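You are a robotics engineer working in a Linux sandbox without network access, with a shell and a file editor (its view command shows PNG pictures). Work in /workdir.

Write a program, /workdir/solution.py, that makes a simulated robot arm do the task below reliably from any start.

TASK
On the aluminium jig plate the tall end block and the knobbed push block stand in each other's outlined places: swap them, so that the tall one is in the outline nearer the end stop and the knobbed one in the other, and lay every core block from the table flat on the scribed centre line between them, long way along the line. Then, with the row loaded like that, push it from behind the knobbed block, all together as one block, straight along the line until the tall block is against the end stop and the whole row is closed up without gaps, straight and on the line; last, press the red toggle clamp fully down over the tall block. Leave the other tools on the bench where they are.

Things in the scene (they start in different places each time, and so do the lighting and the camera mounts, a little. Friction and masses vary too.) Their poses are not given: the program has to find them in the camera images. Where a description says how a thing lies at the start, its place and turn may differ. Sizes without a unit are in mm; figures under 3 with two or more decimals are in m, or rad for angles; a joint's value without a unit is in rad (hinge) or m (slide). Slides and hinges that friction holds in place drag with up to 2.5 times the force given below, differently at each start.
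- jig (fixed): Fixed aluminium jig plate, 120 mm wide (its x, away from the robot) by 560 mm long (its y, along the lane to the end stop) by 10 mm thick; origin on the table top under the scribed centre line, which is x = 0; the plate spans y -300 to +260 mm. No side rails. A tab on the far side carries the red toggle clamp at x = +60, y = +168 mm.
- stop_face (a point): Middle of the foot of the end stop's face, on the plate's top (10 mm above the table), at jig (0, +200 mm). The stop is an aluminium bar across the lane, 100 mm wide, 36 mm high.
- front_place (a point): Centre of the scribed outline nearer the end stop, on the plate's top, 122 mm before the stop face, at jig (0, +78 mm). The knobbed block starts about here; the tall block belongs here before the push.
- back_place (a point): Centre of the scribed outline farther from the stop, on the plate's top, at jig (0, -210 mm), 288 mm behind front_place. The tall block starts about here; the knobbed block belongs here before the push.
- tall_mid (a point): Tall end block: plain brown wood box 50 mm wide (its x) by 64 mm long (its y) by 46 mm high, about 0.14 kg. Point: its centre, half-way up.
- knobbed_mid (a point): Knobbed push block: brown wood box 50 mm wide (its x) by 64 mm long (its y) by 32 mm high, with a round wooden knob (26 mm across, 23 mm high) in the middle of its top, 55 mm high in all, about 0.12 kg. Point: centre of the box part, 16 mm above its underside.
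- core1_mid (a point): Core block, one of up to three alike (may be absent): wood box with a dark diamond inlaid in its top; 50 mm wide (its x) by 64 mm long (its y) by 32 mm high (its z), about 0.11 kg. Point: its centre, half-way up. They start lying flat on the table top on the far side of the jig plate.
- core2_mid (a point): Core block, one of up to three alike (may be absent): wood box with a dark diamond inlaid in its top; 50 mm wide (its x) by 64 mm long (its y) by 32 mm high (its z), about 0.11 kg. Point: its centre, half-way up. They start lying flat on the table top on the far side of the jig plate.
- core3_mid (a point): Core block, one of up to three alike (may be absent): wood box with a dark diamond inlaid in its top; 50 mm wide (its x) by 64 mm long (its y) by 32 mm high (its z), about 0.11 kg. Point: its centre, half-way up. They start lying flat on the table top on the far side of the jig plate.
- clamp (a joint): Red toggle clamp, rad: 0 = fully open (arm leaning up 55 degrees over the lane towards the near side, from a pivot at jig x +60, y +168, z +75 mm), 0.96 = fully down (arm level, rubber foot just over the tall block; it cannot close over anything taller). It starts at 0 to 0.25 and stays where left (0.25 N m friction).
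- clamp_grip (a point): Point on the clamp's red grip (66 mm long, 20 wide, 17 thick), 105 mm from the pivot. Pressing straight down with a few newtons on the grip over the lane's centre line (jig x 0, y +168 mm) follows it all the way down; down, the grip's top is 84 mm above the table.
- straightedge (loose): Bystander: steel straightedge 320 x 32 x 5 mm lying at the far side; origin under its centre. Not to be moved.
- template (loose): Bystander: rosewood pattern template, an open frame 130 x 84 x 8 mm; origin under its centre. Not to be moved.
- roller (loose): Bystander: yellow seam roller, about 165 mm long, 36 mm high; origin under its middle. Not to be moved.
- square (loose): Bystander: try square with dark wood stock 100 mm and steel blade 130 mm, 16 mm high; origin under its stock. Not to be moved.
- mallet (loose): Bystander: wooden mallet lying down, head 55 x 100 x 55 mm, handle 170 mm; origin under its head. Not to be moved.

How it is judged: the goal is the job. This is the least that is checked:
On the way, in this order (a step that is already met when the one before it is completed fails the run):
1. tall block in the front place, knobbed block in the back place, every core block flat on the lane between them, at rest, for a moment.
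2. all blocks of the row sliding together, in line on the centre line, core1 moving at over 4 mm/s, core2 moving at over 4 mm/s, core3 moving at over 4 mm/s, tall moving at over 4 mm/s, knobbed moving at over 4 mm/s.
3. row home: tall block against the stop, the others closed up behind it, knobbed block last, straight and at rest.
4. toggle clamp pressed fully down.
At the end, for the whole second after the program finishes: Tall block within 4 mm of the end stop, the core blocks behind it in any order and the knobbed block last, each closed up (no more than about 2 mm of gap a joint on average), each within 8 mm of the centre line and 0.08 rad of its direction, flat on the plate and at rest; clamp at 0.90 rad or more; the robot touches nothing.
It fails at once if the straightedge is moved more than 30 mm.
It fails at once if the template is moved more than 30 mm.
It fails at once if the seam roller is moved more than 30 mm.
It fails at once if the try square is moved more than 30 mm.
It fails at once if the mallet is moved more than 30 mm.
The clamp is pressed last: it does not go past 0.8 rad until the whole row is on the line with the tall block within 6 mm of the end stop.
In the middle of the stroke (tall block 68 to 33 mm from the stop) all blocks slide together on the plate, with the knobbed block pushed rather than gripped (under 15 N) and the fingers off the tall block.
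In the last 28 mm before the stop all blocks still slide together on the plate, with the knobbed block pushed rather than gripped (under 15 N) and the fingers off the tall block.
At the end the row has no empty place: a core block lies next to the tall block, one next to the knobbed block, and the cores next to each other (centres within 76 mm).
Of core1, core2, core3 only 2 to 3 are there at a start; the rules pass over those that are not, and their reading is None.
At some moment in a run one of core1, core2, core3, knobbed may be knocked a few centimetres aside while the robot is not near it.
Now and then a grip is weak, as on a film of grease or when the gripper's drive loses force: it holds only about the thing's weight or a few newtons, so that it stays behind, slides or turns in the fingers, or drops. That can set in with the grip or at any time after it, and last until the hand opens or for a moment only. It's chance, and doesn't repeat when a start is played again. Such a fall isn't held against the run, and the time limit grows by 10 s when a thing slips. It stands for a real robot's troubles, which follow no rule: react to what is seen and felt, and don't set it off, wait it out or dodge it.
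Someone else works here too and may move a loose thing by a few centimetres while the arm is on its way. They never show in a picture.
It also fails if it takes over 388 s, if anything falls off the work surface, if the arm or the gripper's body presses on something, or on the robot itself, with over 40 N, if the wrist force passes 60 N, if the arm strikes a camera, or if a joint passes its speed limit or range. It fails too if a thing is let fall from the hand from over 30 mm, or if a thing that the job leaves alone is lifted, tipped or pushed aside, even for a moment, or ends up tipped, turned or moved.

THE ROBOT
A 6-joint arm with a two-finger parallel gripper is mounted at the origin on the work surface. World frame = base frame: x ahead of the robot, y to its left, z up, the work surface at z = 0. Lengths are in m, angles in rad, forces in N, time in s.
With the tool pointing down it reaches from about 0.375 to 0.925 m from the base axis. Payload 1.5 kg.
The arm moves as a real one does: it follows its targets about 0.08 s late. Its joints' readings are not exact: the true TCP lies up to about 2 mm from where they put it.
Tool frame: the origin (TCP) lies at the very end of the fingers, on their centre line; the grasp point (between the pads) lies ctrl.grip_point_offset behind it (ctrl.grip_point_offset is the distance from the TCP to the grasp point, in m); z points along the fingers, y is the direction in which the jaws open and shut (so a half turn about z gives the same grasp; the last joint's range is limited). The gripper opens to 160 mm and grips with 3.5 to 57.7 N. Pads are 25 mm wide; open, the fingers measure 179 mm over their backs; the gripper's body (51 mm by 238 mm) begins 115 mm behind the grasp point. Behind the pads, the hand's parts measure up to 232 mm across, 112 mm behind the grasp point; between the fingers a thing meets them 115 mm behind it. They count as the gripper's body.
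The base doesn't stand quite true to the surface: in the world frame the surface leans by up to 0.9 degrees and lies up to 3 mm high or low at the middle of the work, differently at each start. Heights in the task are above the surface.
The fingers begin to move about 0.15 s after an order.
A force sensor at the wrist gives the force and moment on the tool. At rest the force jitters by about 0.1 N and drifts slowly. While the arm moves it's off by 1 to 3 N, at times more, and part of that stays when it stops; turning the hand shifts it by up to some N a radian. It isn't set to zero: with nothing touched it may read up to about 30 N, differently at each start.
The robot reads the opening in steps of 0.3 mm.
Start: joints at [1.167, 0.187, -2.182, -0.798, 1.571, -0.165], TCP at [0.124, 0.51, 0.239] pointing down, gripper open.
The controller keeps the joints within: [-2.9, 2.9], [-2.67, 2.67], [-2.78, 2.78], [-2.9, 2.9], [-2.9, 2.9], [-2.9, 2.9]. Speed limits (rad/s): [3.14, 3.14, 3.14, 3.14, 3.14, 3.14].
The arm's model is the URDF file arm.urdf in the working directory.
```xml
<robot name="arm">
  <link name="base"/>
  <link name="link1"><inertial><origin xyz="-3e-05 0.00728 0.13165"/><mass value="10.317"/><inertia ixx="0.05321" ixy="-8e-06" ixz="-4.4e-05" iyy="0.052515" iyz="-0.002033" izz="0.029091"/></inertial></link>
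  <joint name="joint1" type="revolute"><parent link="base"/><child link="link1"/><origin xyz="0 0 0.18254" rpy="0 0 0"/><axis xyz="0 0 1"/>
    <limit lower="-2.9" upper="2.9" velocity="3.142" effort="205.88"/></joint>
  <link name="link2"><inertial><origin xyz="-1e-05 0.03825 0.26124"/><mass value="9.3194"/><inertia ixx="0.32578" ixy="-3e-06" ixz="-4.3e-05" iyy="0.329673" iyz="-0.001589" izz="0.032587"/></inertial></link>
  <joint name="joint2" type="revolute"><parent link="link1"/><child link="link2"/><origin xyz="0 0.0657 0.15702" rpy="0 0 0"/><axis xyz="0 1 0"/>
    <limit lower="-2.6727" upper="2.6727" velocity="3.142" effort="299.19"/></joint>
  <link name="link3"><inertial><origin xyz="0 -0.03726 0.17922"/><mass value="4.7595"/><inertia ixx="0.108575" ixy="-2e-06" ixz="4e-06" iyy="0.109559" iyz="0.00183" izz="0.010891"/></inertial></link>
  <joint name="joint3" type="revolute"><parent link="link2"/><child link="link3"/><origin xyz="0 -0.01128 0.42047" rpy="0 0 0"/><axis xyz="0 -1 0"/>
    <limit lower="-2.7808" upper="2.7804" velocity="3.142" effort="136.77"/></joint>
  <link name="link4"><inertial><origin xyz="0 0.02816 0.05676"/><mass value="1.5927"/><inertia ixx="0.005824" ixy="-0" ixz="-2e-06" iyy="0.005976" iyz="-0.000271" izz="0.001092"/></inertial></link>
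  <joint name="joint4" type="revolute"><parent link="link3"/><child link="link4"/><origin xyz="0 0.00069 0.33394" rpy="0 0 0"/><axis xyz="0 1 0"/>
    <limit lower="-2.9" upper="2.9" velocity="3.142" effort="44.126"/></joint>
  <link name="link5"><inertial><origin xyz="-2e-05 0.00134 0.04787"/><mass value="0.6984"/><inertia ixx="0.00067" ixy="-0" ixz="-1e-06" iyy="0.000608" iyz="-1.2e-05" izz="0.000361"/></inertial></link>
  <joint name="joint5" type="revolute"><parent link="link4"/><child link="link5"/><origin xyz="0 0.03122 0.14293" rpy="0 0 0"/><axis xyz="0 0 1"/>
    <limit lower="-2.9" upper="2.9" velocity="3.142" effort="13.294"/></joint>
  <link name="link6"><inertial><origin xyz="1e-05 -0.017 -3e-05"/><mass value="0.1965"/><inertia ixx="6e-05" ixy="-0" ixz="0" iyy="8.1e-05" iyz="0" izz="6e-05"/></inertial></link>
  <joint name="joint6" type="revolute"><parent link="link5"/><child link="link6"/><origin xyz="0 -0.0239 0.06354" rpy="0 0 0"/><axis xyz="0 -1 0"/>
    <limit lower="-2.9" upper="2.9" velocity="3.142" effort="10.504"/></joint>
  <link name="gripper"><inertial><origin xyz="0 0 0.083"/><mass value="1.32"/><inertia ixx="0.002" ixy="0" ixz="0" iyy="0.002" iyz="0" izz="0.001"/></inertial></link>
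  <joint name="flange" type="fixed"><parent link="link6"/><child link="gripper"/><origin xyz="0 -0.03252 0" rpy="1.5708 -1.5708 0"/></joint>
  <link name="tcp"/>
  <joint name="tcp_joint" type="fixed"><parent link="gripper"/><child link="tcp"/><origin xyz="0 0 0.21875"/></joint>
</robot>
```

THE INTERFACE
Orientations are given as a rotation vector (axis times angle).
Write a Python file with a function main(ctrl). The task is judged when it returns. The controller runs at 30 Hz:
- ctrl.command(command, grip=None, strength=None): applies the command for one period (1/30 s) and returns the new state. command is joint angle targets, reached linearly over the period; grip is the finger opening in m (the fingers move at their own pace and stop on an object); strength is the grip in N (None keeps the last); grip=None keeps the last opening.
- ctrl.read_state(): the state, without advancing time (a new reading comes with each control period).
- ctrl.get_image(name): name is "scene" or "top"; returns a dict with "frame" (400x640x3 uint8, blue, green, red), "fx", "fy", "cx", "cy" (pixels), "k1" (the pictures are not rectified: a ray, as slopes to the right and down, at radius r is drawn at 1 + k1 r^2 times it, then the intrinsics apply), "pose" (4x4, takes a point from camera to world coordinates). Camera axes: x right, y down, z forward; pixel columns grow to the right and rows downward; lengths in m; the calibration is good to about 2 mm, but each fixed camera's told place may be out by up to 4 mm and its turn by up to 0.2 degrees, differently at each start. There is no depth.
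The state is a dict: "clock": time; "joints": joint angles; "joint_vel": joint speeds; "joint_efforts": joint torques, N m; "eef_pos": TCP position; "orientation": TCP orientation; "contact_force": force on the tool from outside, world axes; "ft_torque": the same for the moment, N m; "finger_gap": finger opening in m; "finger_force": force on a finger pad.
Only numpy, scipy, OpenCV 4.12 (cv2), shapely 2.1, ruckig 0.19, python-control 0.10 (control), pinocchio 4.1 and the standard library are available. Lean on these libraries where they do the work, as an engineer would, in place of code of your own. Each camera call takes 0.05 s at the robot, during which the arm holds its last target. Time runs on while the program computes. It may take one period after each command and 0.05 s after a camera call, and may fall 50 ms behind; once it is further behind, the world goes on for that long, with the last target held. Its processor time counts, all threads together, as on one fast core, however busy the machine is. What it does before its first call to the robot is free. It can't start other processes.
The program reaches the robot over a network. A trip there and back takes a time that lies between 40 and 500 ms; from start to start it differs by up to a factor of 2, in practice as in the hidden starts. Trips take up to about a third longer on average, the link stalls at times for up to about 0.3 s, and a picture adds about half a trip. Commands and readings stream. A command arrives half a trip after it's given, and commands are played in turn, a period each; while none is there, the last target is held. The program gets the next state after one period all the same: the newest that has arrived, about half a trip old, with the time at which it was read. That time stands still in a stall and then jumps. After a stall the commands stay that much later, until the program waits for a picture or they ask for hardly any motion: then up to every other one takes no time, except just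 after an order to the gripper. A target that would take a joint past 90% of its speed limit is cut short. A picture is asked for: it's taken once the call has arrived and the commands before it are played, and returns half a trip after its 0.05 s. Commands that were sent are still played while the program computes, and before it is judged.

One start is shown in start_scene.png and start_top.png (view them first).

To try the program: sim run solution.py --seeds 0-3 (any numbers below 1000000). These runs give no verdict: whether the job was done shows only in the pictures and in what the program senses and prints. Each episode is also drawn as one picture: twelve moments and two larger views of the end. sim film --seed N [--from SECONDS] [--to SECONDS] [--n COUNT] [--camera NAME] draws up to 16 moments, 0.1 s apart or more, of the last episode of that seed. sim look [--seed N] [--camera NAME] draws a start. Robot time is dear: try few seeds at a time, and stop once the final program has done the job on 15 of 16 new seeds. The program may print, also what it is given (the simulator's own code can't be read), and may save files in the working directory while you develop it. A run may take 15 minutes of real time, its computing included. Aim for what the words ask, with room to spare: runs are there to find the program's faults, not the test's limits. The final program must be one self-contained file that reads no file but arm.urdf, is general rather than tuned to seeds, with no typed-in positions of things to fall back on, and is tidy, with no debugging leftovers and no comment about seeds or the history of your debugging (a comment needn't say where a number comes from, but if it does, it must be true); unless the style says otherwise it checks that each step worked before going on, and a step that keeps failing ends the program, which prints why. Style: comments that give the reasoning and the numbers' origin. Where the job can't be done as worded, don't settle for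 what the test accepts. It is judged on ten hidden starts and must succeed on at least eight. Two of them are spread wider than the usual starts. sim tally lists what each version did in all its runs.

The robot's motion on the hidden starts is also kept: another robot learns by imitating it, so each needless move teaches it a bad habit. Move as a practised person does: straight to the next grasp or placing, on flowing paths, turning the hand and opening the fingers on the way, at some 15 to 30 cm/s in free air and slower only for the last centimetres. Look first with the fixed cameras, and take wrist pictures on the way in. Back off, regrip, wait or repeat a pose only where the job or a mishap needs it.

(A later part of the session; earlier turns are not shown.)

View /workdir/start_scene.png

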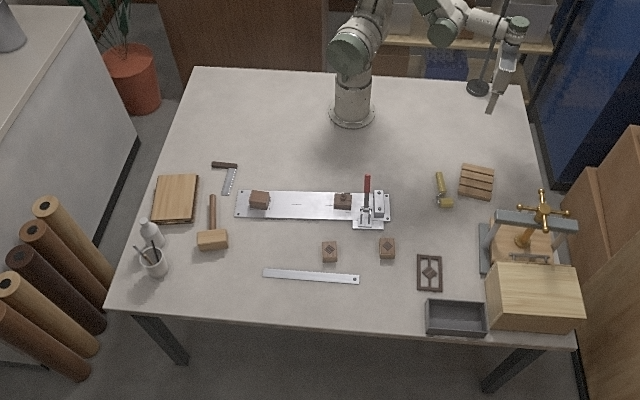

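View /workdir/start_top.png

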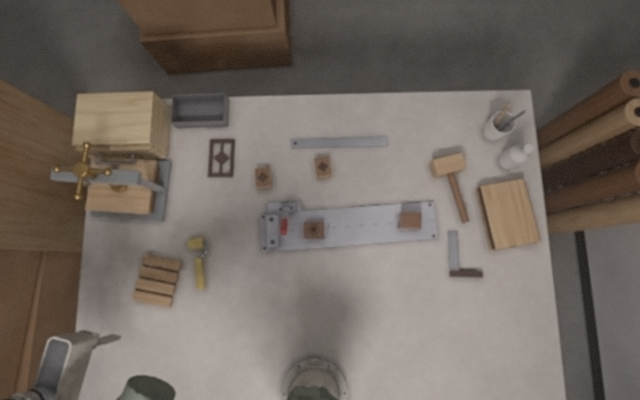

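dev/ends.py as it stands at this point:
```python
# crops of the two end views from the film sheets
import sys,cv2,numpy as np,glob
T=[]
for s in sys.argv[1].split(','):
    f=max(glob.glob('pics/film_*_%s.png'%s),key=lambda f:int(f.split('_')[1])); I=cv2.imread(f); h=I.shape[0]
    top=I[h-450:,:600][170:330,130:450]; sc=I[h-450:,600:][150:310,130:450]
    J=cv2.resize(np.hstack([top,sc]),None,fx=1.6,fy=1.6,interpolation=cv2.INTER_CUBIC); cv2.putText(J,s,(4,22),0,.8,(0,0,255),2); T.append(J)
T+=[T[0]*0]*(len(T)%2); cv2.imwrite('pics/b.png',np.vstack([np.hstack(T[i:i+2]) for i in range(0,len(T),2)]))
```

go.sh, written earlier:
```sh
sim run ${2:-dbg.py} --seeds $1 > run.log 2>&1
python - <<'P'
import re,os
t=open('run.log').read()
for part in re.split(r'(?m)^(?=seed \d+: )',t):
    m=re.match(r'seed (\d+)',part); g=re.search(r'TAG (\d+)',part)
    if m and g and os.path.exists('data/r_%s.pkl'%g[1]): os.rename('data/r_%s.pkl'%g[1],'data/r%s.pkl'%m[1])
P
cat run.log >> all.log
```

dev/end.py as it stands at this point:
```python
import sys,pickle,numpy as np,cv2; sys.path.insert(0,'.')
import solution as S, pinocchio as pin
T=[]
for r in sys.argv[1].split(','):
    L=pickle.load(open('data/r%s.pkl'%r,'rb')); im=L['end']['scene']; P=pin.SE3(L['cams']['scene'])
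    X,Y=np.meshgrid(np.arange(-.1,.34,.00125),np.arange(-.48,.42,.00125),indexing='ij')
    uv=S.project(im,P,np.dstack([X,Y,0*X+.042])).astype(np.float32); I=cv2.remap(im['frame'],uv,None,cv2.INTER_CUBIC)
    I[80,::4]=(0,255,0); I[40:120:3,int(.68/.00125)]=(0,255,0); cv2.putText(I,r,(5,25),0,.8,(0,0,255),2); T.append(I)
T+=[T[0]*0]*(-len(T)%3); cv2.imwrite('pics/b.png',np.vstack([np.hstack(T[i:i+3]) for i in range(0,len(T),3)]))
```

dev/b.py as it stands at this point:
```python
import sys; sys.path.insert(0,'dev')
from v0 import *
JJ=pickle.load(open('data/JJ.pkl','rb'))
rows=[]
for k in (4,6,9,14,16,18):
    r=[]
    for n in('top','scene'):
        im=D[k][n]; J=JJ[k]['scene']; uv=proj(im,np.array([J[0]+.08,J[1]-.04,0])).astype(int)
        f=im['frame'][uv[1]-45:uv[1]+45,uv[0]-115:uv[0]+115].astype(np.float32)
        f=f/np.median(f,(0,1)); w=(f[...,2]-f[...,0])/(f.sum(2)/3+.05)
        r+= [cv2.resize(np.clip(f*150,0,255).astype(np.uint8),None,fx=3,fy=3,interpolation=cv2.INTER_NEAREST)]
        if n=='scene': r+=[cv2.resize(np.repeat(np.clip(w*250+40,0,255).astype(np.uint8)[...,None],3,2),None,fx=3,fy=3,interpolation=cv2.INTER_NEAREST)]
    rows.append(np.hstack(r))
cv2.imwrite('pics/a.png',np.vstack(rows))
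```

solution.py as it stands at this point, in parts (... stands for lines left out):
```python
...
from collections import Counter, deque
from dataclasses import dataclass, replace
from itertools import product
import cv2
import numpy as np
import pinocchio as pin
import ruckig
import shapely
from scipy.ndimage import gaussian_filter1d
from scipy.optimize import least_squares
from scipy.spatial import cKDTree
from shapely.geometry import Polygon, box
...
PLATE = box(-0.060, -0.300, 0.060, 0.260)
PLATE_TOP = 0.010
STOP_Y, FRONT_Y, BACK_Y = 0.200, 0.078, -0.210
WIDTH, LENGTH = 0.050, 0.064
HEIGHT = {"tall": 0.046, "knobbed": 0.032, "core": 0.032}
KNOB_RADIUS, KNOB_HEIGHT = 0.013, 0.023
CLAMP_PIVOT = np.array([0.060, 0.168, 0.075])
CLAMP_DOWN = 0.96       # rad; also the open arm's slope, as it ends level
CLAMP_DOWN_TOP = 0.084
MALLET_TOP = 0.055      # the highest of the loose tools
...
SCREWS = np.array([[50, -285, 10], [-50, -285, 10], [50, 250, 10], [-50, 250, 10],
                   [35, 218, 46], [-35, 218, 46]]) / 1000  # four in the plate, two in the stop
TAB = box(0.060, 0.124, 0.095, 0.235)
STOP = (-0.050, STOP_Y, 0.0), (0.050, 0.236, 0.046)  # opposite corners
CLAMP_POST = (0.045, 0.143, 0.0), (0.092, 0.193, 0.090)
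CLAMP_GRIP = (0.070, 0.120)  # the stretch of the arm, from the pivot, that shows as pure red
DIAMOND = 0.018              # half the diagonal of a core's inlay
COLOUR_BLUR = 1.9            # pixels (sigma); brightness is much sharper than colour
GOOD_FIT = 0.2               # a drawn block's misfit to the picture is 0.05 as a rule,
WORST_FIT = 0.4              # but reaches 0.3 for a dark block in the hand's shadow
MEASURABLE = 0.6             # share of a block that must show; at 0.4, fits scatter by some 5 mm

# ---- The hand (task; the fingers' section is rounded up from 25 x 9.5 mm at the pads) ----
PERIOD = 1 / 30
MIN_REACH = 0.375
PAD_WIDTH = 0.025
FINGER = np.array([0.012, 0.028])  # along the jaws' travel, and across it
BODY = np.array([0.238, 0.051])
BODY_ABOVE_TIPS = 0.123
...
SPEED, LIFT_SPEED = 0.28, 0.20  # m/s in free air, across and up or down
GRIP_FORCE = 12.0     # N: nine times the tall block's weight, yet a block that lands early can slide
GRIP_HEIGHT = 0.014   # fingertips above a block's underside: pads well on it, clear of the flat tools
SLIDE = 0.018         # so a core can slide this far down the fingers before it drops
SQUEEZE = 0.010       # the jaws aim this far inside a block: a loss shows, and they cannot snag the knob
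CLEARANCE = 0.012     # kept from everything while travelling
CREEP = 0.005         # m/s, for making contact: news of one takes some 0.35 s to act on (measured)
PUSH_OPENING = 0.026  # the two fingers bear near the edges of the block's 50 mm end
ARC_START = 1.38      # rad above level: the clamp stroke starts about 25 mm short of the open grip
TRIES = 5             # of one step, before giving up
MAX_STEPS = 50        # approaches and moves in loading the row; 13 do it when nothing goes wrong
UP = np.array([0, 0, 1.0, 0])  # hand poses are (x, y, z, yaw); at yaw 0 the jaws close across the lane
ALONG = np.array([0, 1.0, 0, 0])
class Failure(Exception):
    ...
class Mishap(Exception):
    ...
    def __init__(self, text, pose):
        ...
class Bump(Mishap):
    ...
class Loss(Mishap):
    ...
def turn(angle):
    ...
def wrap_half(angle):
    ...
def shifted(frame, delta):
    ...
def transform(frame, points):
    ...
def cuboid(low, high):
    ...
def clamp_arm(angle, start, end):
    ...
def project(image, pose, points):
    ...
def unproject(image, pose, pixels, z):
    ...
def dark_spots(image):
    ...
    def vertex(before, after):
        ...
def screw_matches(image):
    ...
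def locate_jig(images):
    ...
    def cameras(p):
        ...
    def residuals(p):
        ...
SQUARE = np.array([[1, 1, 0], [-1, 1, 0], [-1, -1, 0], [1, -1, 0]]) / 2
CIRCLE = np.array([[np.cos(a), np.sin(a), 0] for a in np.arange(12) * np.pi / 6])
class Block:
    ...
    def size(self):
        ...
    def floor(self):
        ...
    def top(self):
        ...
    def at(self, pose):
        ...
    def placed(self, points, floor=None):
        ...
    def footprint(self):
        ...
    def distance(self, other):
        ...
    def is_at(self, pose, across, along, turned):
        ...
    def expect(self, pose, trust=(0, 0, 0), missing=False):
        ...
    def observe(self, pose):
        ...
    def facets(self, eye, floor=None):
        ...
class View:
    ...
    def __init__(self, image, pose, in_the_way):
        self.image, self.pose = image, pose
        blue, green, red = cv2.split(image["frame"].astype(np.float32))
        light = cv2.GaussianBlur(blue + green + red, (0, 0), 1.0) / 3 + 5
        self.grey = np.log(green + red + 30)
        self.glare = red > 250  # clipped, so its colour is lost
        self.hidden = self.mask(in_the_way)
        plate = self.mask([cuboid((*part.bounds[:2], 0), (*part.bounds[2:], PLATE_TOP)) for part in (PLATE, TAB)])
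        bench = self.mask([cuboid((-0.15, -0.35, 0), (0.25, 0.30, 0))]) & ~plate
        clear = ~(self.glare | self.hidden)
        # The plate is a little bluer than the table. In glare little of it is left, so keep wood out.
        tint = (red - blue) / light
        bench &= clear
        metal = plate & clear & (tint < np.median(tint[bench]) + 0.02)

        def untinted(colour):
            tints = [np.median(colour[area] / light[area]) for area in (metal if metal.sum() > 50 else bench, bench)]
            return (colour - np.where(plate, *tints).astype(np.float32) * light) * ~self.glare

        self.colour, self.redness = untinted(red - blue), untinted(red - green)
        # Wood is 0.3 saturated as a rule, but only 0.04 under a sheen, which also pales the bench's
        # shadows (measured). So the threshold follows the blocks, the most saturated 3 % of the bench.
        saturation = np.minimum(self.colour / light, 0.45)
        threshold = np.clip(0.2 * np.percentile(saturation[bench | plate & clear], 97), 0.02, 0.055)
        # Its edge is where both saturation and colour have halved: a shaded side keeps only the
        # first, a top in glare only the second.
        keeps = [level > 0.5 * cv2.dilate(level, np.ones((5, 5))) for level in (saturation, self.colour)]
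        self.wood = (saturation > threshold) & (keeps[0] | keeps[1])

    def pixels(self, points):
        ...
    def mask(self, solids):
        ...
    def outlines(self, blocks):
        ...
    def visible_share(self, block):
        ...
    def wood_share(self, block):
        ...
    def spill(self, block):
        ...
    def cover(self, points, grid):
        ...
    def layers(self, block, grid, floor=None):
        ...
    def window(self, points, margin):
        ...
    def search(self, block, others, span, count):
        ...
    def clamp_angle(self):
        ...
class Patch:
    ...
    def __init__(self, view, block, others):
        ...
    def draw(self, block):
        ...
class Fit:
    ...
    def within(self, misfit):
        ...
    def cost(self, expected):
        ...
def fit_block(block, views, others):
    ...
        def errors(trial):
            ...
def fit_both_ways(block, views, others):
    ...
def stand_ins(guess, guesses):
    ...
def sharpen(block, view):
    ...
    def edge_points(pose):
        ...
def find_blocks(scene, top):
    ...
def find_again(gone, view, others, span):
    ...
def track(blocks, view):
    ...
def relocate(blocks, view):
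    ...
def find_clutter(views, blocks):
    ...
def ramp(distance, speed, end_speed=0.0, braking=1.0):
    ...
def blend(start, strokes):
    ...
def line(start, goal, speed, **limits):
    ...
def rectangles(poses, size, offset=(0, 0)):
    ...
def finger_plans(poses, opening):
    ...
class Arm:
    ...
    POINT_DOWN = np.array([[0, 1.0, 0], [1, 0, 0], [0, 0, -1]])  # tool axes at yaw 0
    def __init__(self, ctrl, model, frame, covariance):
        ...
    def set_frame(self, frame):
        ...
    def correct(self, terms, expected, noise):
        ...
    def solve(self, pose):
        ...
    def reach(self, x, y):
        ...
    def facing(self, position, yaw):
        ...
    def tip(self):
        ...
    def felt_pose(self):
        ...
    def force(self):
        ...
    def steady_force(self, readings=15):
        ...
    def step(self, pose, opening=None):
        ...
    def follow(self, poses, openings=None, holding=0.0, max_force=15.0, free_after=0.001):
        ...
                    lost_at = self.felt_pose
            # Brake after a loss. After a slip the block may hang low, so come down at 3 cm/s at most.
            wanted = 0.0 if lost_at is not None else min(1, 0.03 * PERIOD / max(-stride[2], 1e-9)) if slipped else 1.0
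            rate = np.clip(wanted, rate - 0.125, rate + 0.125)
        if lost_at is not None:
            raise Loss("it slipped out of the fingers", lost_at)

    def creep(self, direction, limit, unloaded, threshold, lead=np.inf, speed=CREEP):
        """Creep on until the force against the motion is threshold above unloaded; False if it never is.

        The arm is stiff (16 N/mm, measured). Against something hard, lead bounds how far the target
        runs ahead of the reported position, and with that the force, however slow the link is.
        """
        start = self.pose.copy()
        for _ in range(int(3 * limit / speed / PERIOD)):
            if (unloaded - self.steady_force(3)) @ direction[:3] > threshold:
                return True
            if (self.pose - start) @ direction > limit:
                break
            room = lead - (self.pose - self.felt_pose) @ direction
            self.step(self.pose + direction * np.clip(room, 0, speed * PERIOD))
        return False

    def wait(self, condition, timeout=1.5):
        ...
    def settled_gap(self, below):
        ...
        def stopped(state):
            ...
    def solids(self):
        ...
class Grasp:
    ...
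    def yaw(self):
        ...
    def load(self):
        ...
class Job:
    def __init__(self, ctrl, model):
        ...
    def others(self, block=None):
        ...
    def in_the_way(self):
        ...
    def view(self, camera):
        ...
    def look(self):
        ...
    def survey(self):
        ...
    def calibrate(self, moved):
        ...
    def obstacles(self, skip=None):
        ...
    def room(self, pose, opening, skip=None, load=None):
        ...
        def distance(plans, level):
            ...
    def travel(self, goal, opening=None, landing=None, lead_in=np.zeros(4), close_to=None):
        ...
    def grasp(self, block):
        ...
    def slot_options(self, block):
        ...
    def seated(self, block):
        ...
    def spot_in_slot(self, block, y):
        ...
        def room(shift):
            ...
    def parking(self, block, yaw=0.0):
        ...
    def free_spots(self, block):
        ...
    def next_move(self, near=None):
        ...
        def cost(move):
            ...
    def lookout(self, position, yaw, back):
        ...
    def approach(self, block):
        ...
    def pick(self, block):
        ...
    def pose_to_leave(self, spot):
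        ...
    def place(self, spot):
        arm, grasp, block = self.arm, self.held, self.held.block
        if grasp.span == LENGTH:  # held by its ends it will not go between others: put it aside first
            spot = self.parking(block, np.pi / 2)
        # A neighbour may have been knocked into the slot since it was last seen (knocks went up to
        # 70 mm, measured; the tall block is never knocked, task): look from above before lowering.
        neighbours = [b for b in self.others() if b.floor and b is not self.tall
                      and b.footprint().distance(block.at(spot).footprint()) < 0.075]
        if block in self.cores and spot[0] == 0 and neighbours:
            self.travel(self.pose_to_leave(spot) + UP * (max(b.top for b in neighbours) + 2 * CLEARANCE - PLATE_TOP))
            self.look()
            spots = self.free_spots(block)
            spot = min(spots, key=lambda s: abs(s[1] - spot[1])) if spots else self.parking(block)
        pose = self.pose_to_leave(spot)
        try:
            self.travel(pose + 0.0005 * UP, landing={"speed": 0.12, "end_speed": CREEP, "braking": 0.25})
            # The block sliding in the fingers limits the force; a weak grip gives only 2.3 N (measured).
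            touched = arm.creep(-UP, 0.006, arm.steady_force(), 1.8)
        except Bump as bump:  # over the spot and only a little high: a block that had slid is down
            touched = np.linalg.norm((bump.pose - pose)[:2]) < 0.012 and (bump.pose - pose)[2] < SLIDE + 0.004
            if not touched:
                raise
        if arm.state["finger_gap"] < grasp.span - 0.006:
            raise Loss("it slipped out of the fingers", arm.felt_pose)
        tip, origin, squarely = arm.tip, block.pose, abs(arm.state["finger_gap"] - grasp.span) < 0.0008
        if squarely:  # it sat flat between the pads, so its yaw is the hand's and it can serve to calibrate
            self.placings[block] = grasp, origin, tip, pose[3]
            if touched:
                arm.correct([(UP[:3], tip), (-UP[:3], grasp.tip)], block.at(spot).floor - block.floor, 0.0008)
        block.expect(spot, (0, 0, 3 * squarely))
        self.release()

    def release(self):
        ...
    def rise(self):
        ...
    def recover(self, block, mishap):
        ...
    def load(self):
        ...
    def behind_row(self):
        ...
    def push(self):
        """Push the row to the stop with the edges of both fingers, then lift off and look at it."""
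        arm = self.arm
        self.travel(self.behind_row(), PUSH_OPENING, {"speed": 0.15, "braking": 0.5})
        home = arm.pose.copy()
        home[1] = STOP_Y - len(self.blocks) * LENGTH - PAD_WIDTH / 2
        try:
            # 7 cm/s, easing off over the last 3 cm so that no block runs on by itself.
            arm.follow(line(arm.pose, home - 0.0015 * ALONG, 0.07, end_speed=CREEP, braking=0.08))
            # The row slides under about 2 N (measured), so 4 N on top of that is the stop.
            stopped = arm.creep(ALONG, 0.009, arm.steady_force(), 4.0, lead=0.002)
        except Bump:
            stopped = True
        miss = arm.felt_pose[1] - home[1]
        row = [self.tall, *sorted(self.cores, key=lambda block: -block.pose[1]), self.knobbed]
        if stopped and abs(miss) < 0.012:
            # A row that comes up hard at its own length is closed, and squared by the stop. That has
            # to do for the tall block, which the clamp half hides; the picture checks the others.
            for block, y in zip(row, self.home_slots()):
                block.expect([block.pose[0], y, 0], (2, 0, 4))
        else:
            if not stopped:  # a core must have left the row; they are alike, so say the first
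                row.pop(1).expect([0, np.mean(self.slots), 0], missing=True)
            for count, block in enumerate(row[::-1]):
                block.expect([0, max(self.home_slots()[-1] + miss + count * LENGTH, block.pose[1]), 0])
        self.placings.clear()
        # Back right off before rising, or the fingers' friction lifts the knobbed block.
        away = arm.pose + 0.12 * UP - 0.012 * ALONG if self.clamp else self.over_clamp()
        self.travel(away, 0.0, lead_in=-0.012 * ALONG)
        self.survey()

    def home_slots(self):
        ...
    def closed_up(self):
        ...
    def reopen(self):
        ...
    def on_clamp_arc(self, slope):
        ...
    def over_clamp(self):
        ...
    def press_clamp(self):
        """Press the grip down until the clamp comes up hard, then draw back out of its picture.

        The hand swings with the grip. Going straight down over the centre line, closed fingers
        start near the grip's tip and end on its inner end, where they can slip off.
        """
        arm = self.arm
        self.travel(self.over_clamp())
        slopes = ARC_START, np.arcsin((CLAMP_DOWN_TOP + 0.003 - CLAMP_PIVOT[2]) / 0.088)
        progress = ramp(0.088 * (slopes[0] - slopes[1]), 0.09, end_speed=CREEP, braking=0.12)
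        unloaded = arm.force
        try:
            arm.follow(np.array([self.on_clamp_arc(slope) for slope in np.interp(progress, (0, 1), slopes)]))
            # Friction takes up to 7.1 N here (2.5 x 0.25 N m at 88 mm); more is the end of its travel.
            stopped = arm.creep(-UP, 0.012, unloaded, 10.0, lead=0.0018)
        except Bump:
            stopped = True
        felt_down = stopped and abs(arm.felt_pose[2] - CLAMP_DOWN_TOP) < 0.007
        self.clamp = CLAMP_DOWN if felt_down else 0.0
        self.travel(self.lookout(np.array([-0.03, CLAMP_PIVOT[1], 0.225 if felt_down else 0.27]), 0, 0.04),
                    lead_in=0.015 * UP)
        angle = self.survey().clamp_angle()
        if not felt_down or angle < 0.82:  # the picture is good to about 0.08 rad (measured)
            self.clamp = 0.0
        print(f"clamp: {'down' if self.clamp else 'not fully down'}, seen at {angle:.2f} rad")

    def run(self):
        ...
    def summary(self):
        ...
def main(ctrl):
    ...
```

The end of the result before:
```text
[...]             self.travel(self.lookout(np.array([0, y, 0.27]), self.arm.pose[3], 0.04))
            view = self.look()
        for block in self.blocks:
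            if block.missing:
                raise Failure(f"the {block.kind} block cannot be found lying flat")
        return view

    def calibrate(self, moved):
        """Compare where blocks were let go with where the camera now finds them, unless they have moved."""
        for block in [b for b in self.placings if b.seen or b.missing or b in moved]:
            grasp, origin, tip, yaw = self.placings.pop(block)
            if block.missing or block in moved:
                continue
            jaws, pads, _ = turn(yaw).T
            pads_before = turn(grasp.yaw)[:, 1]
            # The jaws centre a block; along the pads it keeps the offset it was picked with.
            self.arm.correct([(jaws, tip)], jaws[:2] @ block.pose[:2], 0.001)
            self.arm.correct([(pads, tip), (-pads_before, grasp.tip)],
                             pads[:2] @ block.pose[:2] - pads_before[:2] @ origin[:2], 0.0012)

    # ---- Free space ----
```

```bash
cd /workdir && python - <<'P'
exec(open('dev/ed.py').read())
rep("# but reaches 0.3 for a dark block in the hand's shadow","# but can pass 0.2 under a sheen or in the hand's shadow")
rep('''        # Wood is 0.3 saturated as a rule, but only 0.04 under a sheen, which also pales the bench's
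        # shadows (measured). So the threshold follows the blocks, the most saturated 3 % of the bench.
''','''        # Wood is about 0.3 saturated in plain light but only 0.04 under a sheen (measured), so the
        # threshold is set by the blocks themselves: they are the most saturated 3 % of the work area.
''')
save()
P
md5sum solution.py; sim run solution.py --seeds 212-217 2>&1 | tee final.log | cut -c1-260 | grep -v drawn; python dev/ends.py 212,213,214,215,216,217
```

View /workdir/pics/b.png

```text
8b2c00b6594dd038807a9e9bf588d447  solution.py
seed 212: ran (50.18 s, 0.47 s of it while the program computed)
  peaks (forces smoothed over 0.04 s; joint_speed as a share of its limit): {'wrist_N': 29.61, 'joint_speed': 0.6}
  printed:
    clamp: down, seen at 0.96 rad
    done: 4 blocks home, out by at most 1.7 mm across the line, 1.4 mm along it and 0.006 rad
seed 213: ran (59.45 s, 0.65 s of it while the program computed)
  peaks (forces smoothed over 0.04 s; joint_speed as a share of its limit): {'wrist_N': 33.13, 'joint_speed': 0.64}
  printed:
    core block: it slipped out of the fingers
    clamp: down, seen at 0.94 rad
    done: 5 blocks home, out by at most 1.7 mm across the line, 1.1 mm along it and 0.007 rad
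seed 214: ran (63.57 s, 0.71 s of it while the program computed)
  peaks (forces smoothed over 0.04 s; joint_speed as a share of its limit): {'wrist_N': 27.71, 'joint_speed': 0.64}; upsets: ['core1 was moved 24 mm at 8.9 s', 'knobbed knocked at 26.0 s']
  printed:
    core block: found 25 mm from where it should be
    tall block: it slipped out of the fingers
    knobbed block: found 31 mm from where it should be
    clamp: down, seen at 0.96 rad
    done: 5 blocks home, out by at most 2.7 mm across the line, 1.8 mm along it and 0.002 rad
seed 215: ran (62.81 s, 1.02 s of it while the program computed)
  peaks (forces smoothed over 0.04 s; joint_speed as a share of its limit): {'wrist_N': 27.58, 'joint_speed': 0.66}; upsets: ['core2 was moved 25 mm at 3.8 s', 'core2 knocked at 55.4 s']
  printed:
    core block: found 24 mm from where it should be
    clamp: not fully down, seen at 0.88 rad
    clamp: down, seen at 0.94 rad
    done: 4 blocks home, out by at most 1.5 mm across the line, 1.7 mm along it and 0.016 rad
seed 216: ran (67.36 s, 0.97 s of it while the program computed)
  peaks (forces smoothed over 0.04 s; joint_speed as a share of its limit): {'wrist_N': 30.03, 'joint_speed': 0.6}; upsets: ['core2 was moved 17 mm at 3.8 s', 'knobbed knocked at 29.0 s']
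  printed:
    core block: found 19 mm from where it should be
    knobbed block: found 37 mm from where it should be
    clamp: not fully down, seen at 0.90 rad
    clamp: down, seen at 0.96 rad
    done: 4 blocks home, out by at most 1.3 mm across the line, 0.4 mm along it and 0.010 rad
seed 217: ran (70.58 s, 1.1 s of it while the program computed)
  peaks (forces smoothed over 0.04 s; joint_speed as a share of its limit): {'wrist_N': 30.58, 'joint_speed': 0.6}; upsets: ['core1 knocked at 20.1 s']
  printed:
    core block: found 39 mm from where it should be
    clamp: not fully down, seen at 0.92 rad
    clamp: down, seen at 0.96 rad
    done: 5 blocks home, out by at most 0.8 mm across the line, 1.4 mm along it and 0.019 rad
6 run
```

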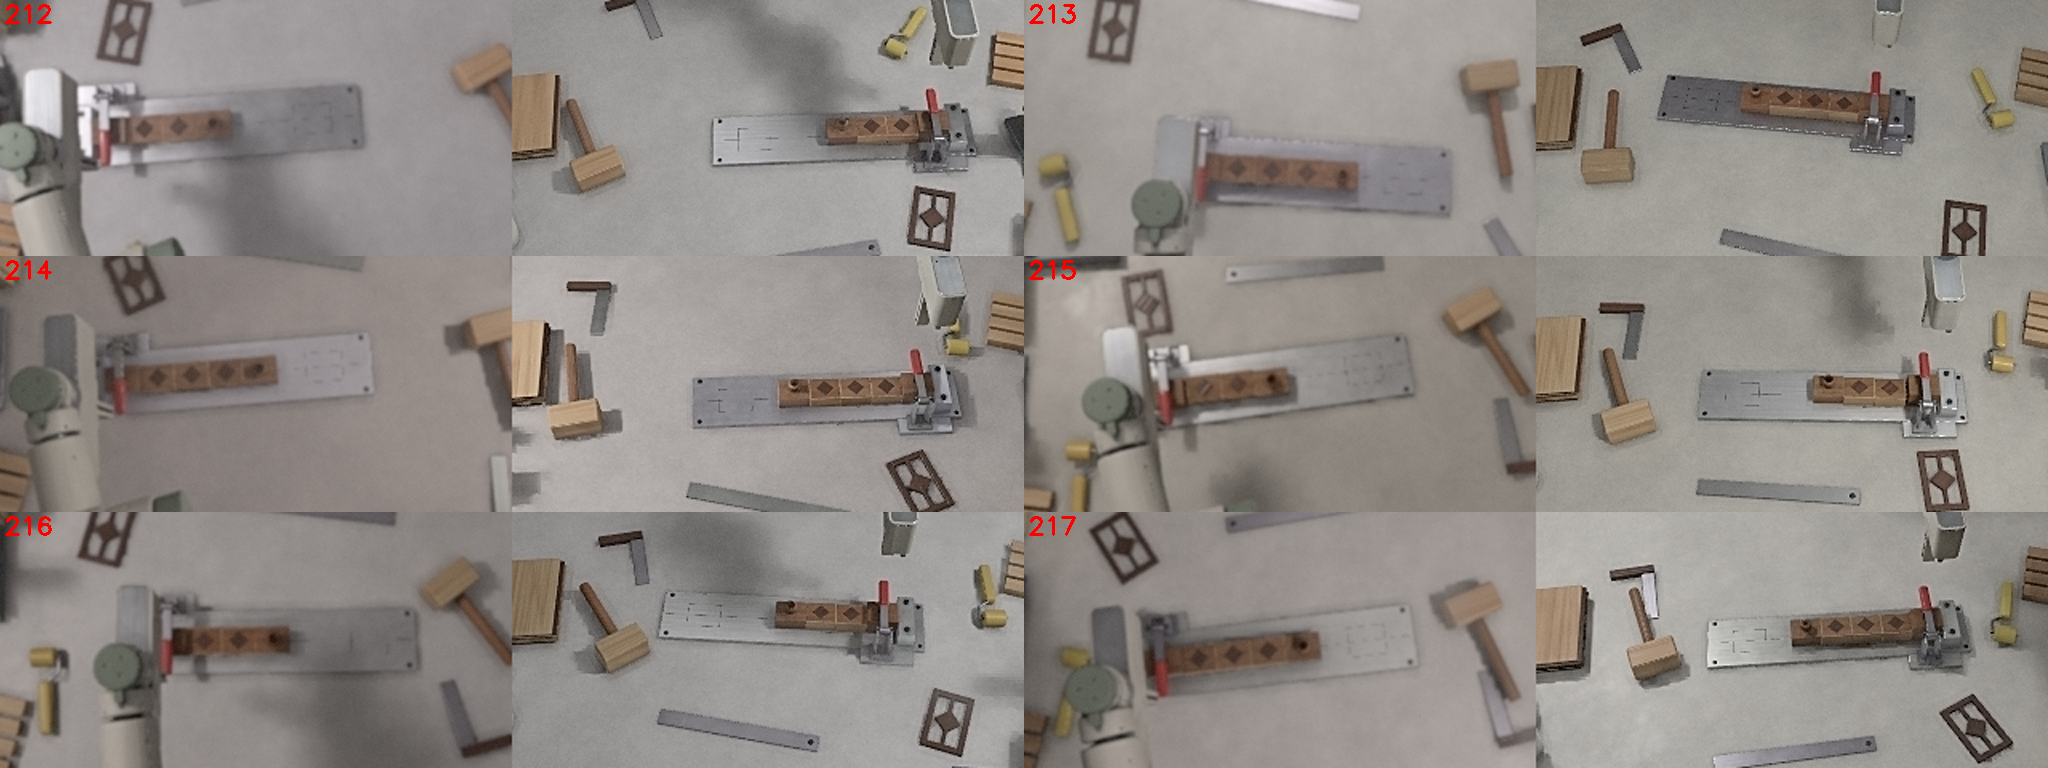

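```bash
cd /workdir && bash go.sh 216 | tail -8; cat > dev/cl.py <<'P'
import pickle,numpy as np,sys
import matplotlib; matplotlib.use('Agg'); import matplotlib.pyplot as plt
names=sys.argv[1].split(','); f,a=plt.subplots(len(names),2,figsize=(18,3*len(names)),squeeze=False)
for n,(a0,a1) in zip(names,a):
    st=pickle.load(open('data/r%s.pkl'%n,'rb'))['steps']; g=lambda i:np.array([s[i] for s in st]); P,Q,F=g(0),g(1),g(2)
    i=np.nonzero((abs(P[:,1]-.168)<.001)&(P[:,2]<.162))[0][0]; sl=slice(i-5,i+135)
    a0.plot(P[sl,2]*1000,'.-',Q[sl,2]*1000,'.-'); a0.set_ylim(75,110); a0.grid(); a0.set_title(n)
    a1.plot(F[sl]-F[i-5]); a1.grid(); a1.set_ylim(-15,30)
plt.tight_layout(); plt.savefig('pics/a.png',dpi=85)
P
python dev/cl.py 216,107,106,99
```

View /workdir/pics/a.png

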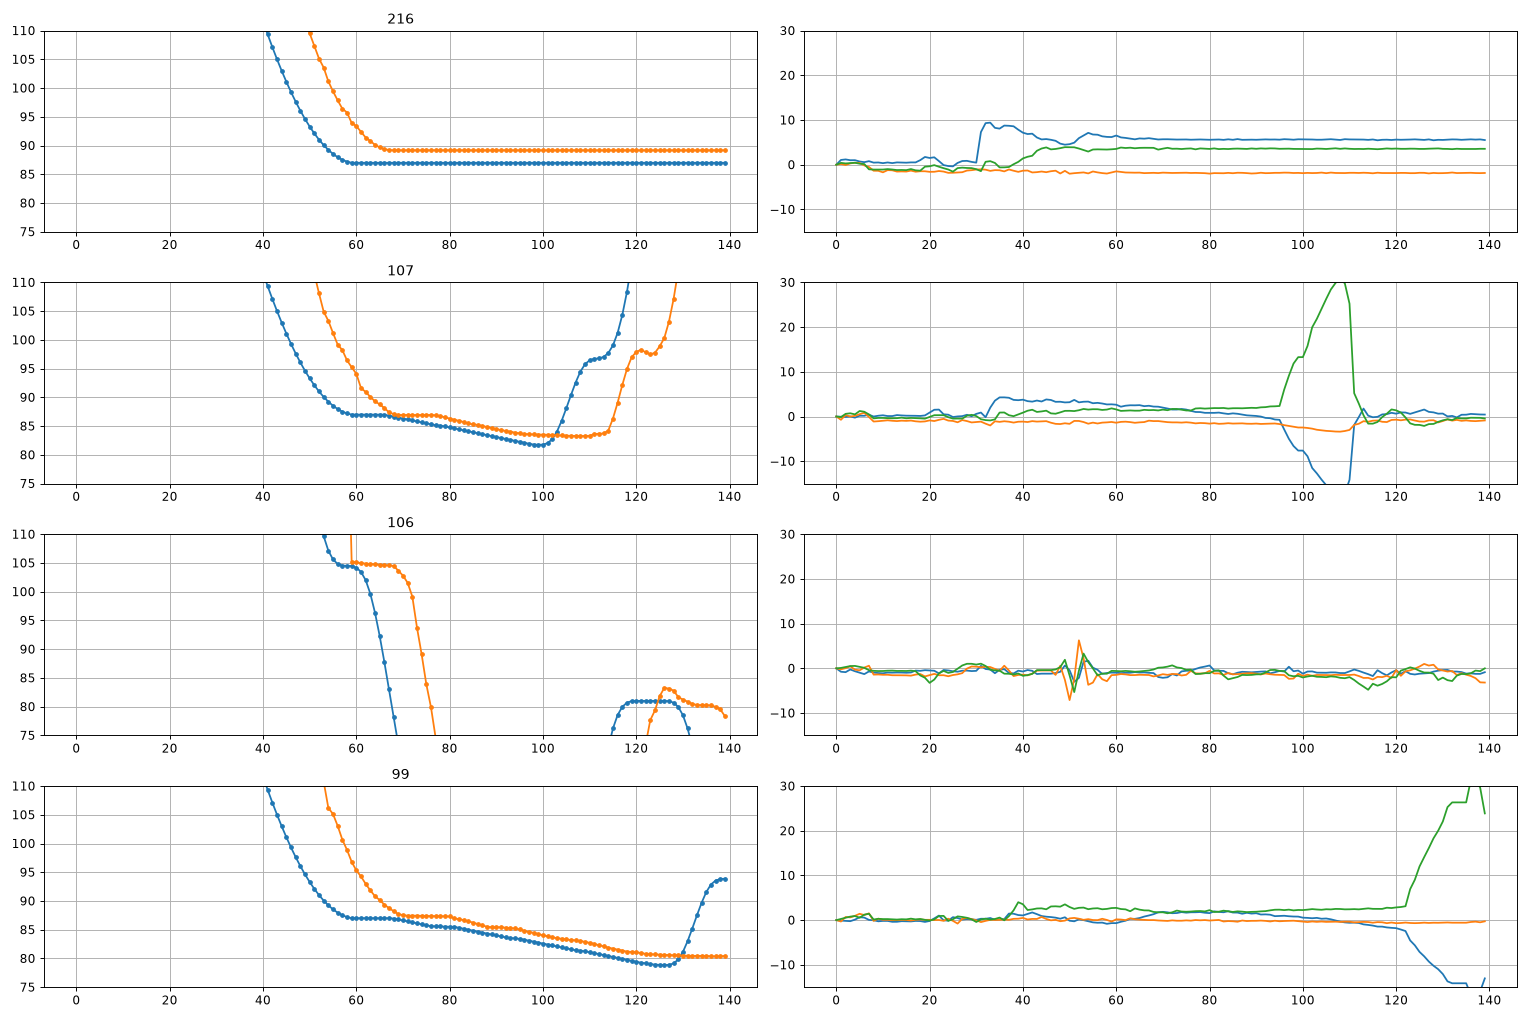

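```bash
cd /workdir && python - <<'P'
exec(open('dev/ed.py').read())
between("    def creep(self","    def wait(",'''    def creep(self, direction, limit, threshold, lead=np.inf):
        """Creep on until the force against the motion has risen by threshold; False if not within limit.

        The arm is stiff (16 N/mm, measured). Against something hard, lead bounds how far the target
        runs ahead of the reported position, and with that the force, however slow the link is.
        Under load the arm can also trail its target by 2 mm (measured), so the creep never quite stops.
        """
        start, before = self.pose.copy(), self.steady_force()
        while (before - self.steady_force(3)) @ direction[:3] < threshold:
            if (self.pose - start) @ direction > limit:
                return False
            room = lead - (self.pose - self.felt_pose) @ direction
            self.step(self.pose + direction * np.clip(room, 0.35 * CREEP * PERIOD, CREEP * PERIOD))
        return True

''')
rep("arm.creep(-UP, 0.006, arm.steady_force(), 1.8)","arm.creep(-UP, 0.006, 1.8)")
rep("arm.creep(ALONG, 0.009, arm.steady_force(), 4.0, lead=0.002)","arm.creep(ALONG, 0.009, 4.0, lead=0.002)")
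rep('''        unloaded = arm.force
        try:
            arm.follow(np.array([self.on_clamp_arc''','''        try:
            arm.follow(np.array([self.on_clamp_arc''')
rep('''            # Friction takes up to 7.1 N here (2.5 x 0.25 N m at 88 mm); more is the end of its travel.
            stopped = arm.creep(-UP, 0.012, unloaded, 10.0, lead=0.0018)
''','''            # Friction takes up to 7.1 N here (task: 2.5 x 0.25 N m, at 88 mm) and is already being
            # felt, so another 7 N can only be the end of the clamp's travel.
            stopped = arm.creep(-UP, 0.012, 7.0, lead=0.0016)
''')
save()
P
grep -n "creep(" solution.py; bash go.sh 216 >/dev/null; grep -v "look [0-9]" run.log | cut -c1-200; python dev/cl.py 216
```

View /workdir/pics/a.png

```text
810:    def creep(self, direction, limit, threshold, lead=np.inf):
1198:            touched = arm.creep(-UP, 0.006, 1.8)
1298:            stopped = arm.creep(ALONG, 0.009, 4.0, lead=0.002)
1371:            stopped = arm.creep(-UP, 0.012, 7.0, lead=0.0016)
seed 216: ran (58.37 s, 0.93 s of it while the program computed)
  peaks (forces smoothed over 0.04 s; joint_speed as a share of its limit): {'wrist_N': 17.34, 'joint_speed': 0.6}; upsets: ['core2 was moved 17 mm at 3.9 s', 'knobbed knocked at 29.0 s']
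  printed:
    core block: found 19 mm from where it should be
    knobbed block: found 38 mm from where it should be
    clamp: down, seen at 0.96 rad
    done: 4 blocks home, out by at most 1.2 mm across the line, 0.4 mm along it and 0.010 rad
    TAG 3993363
seed 216 drawn, picture: /workdir/pics/film_168_216.png
1 run
```

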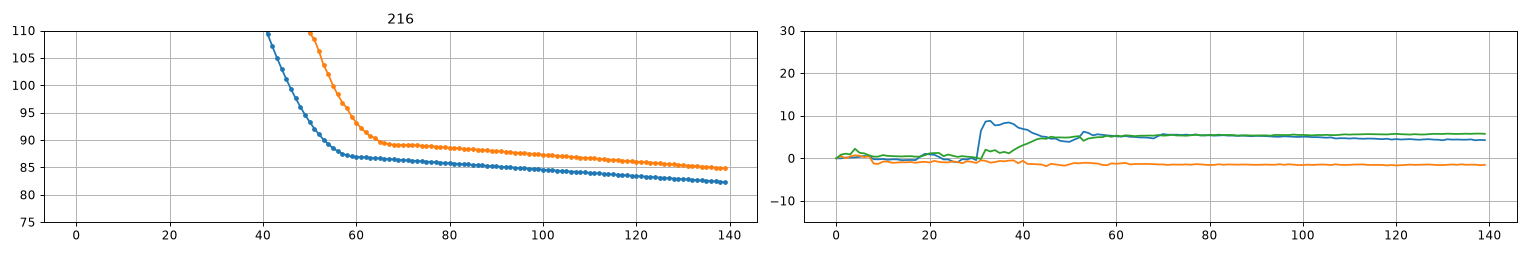

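```bash
cd /workdir && awk 'length>120{print FILENAME": "FNR": "length}' solution.py; md5sum solution.py; sim run solution.py --seeds 218-223 2>&1 | tee final.log | cut -c1-260 | grep -v drawn; python dev/ends.py 218,219,220,221,222,223
```

View /workdir/pics/b.png

```text
d9ba016433de8e288155dd40fb6960d7  solution.py
seed 218: ran (56.8 s, 0.84 s of it while the program computed)
  peaks (forces smoothed over 0.04 s; joint_speed as a share of its limit): {'wrist_N': 25.53, 'joint_speed': 0.68}; upsets: ['core2 was moved 30 mm at 4.7 s', 'core3 knocked at 14.1 s']
  printed:
    core block: found 30 mm from where it should be
    core block: found 55 mm from where it should be
    clamp: down, seen at 0.94 rad
    done: 4 blocks home, out by at most 1.3 mm across the line, 1.1 mm along it and 0.027 rad
seed 219: ran (66.23 s, 0.69 s of it while the program computed)
  peaks (forces smoothed over 0.04 s; joint_speed as a share of its limit): {'wrist_N': 30.1, 'joint_speed': 0.61}; upsets: ['core1 was moved 19 mm at 4.0 s', 'knobbed knocked at 31.1 s']
  printed:
    core block: found 18 mm from where it should be
    knobbed block: found 57 mm from where it should be
    clamp: down, seen at 0.96 rad
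    done: 4 blocks home, out by at most 2.8 mm across the line, 0.9 mm along it and 0.003 rad
seed 220: ran (64.19 s, 0.83 s of it while the program computed)
  peaks (forces smoothed over 0.04 s; joint_speed as a share of its limit): {'wrist_N': 33.21, 'joint_speed': 0.7}; upsets: ['knobbed knocked at 14.2 s']
  printed:
    knobbed block: it slipped out of the fingers
    knobbed block: found 66 mm from where it should be
    knobbed block: it slipped out of the fingers
    clamp: down, seen at 0.96 rad
    done: 4 blocks home, out by at most 1.3 mm across the line, 1.0 mm along it and 0.005 rad
seed 221: ran (65.6 s, 0.94 s of it while the program computed)
  peaks (forces smoothed over 0.04 s; joint_speed as a share of its limit): {'wrist_N': 35.01, 'joint_speed': 0.58}; upsets: ['core1 was moved 17 mm at 4.9 s']
  printed:
    core block: found 17 mm from where it should be
    clamp: down, seen at 0.94 rad
    done: 5 blocks home, out by at most 1.6 mm across the line, 0.7 mm along it and 0.018 rad
seed 222: ran (71.26 s, 1.49 s of it while the program computed)
  peaks (forces smoothed over 0.04 s; joint_speed as a share of its limit): {'wrist_N': 32.84, 'joint_speed': 0.63}; upsets: ['core1 was moved 31 mm at 5.5 s', 'core1 knocked at 34.8 s']
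  printed:
    core block: found 32 mm from where it should be
    core block: found 14 mm from where it should be
    core block: found 25 mm from where it should be
    clamp: down, seen at 0.96 rad
    done: 5 blocks home, out by at most 3.5 mm across the line, 1.0 mm along it and 0.009 rad
seed 223: ran (72.28 s, 0.96 s of it while the program computed)
  peaks (forces smoothed over 0.04 s; joint_speed as a share of its limit): {'wrist_N': 27.65, 'joint_speed': 0.55}; upsets: ['core1 was moved 23 mm at 30.4 s', 'core1 knocked at 49.6 s']
  printed:
    core block: found 24 mm from where it should be
    only 3 of 4 blocks are home; loading the rest again
    stopped: no room for the fingers around the tall block
6 run
```

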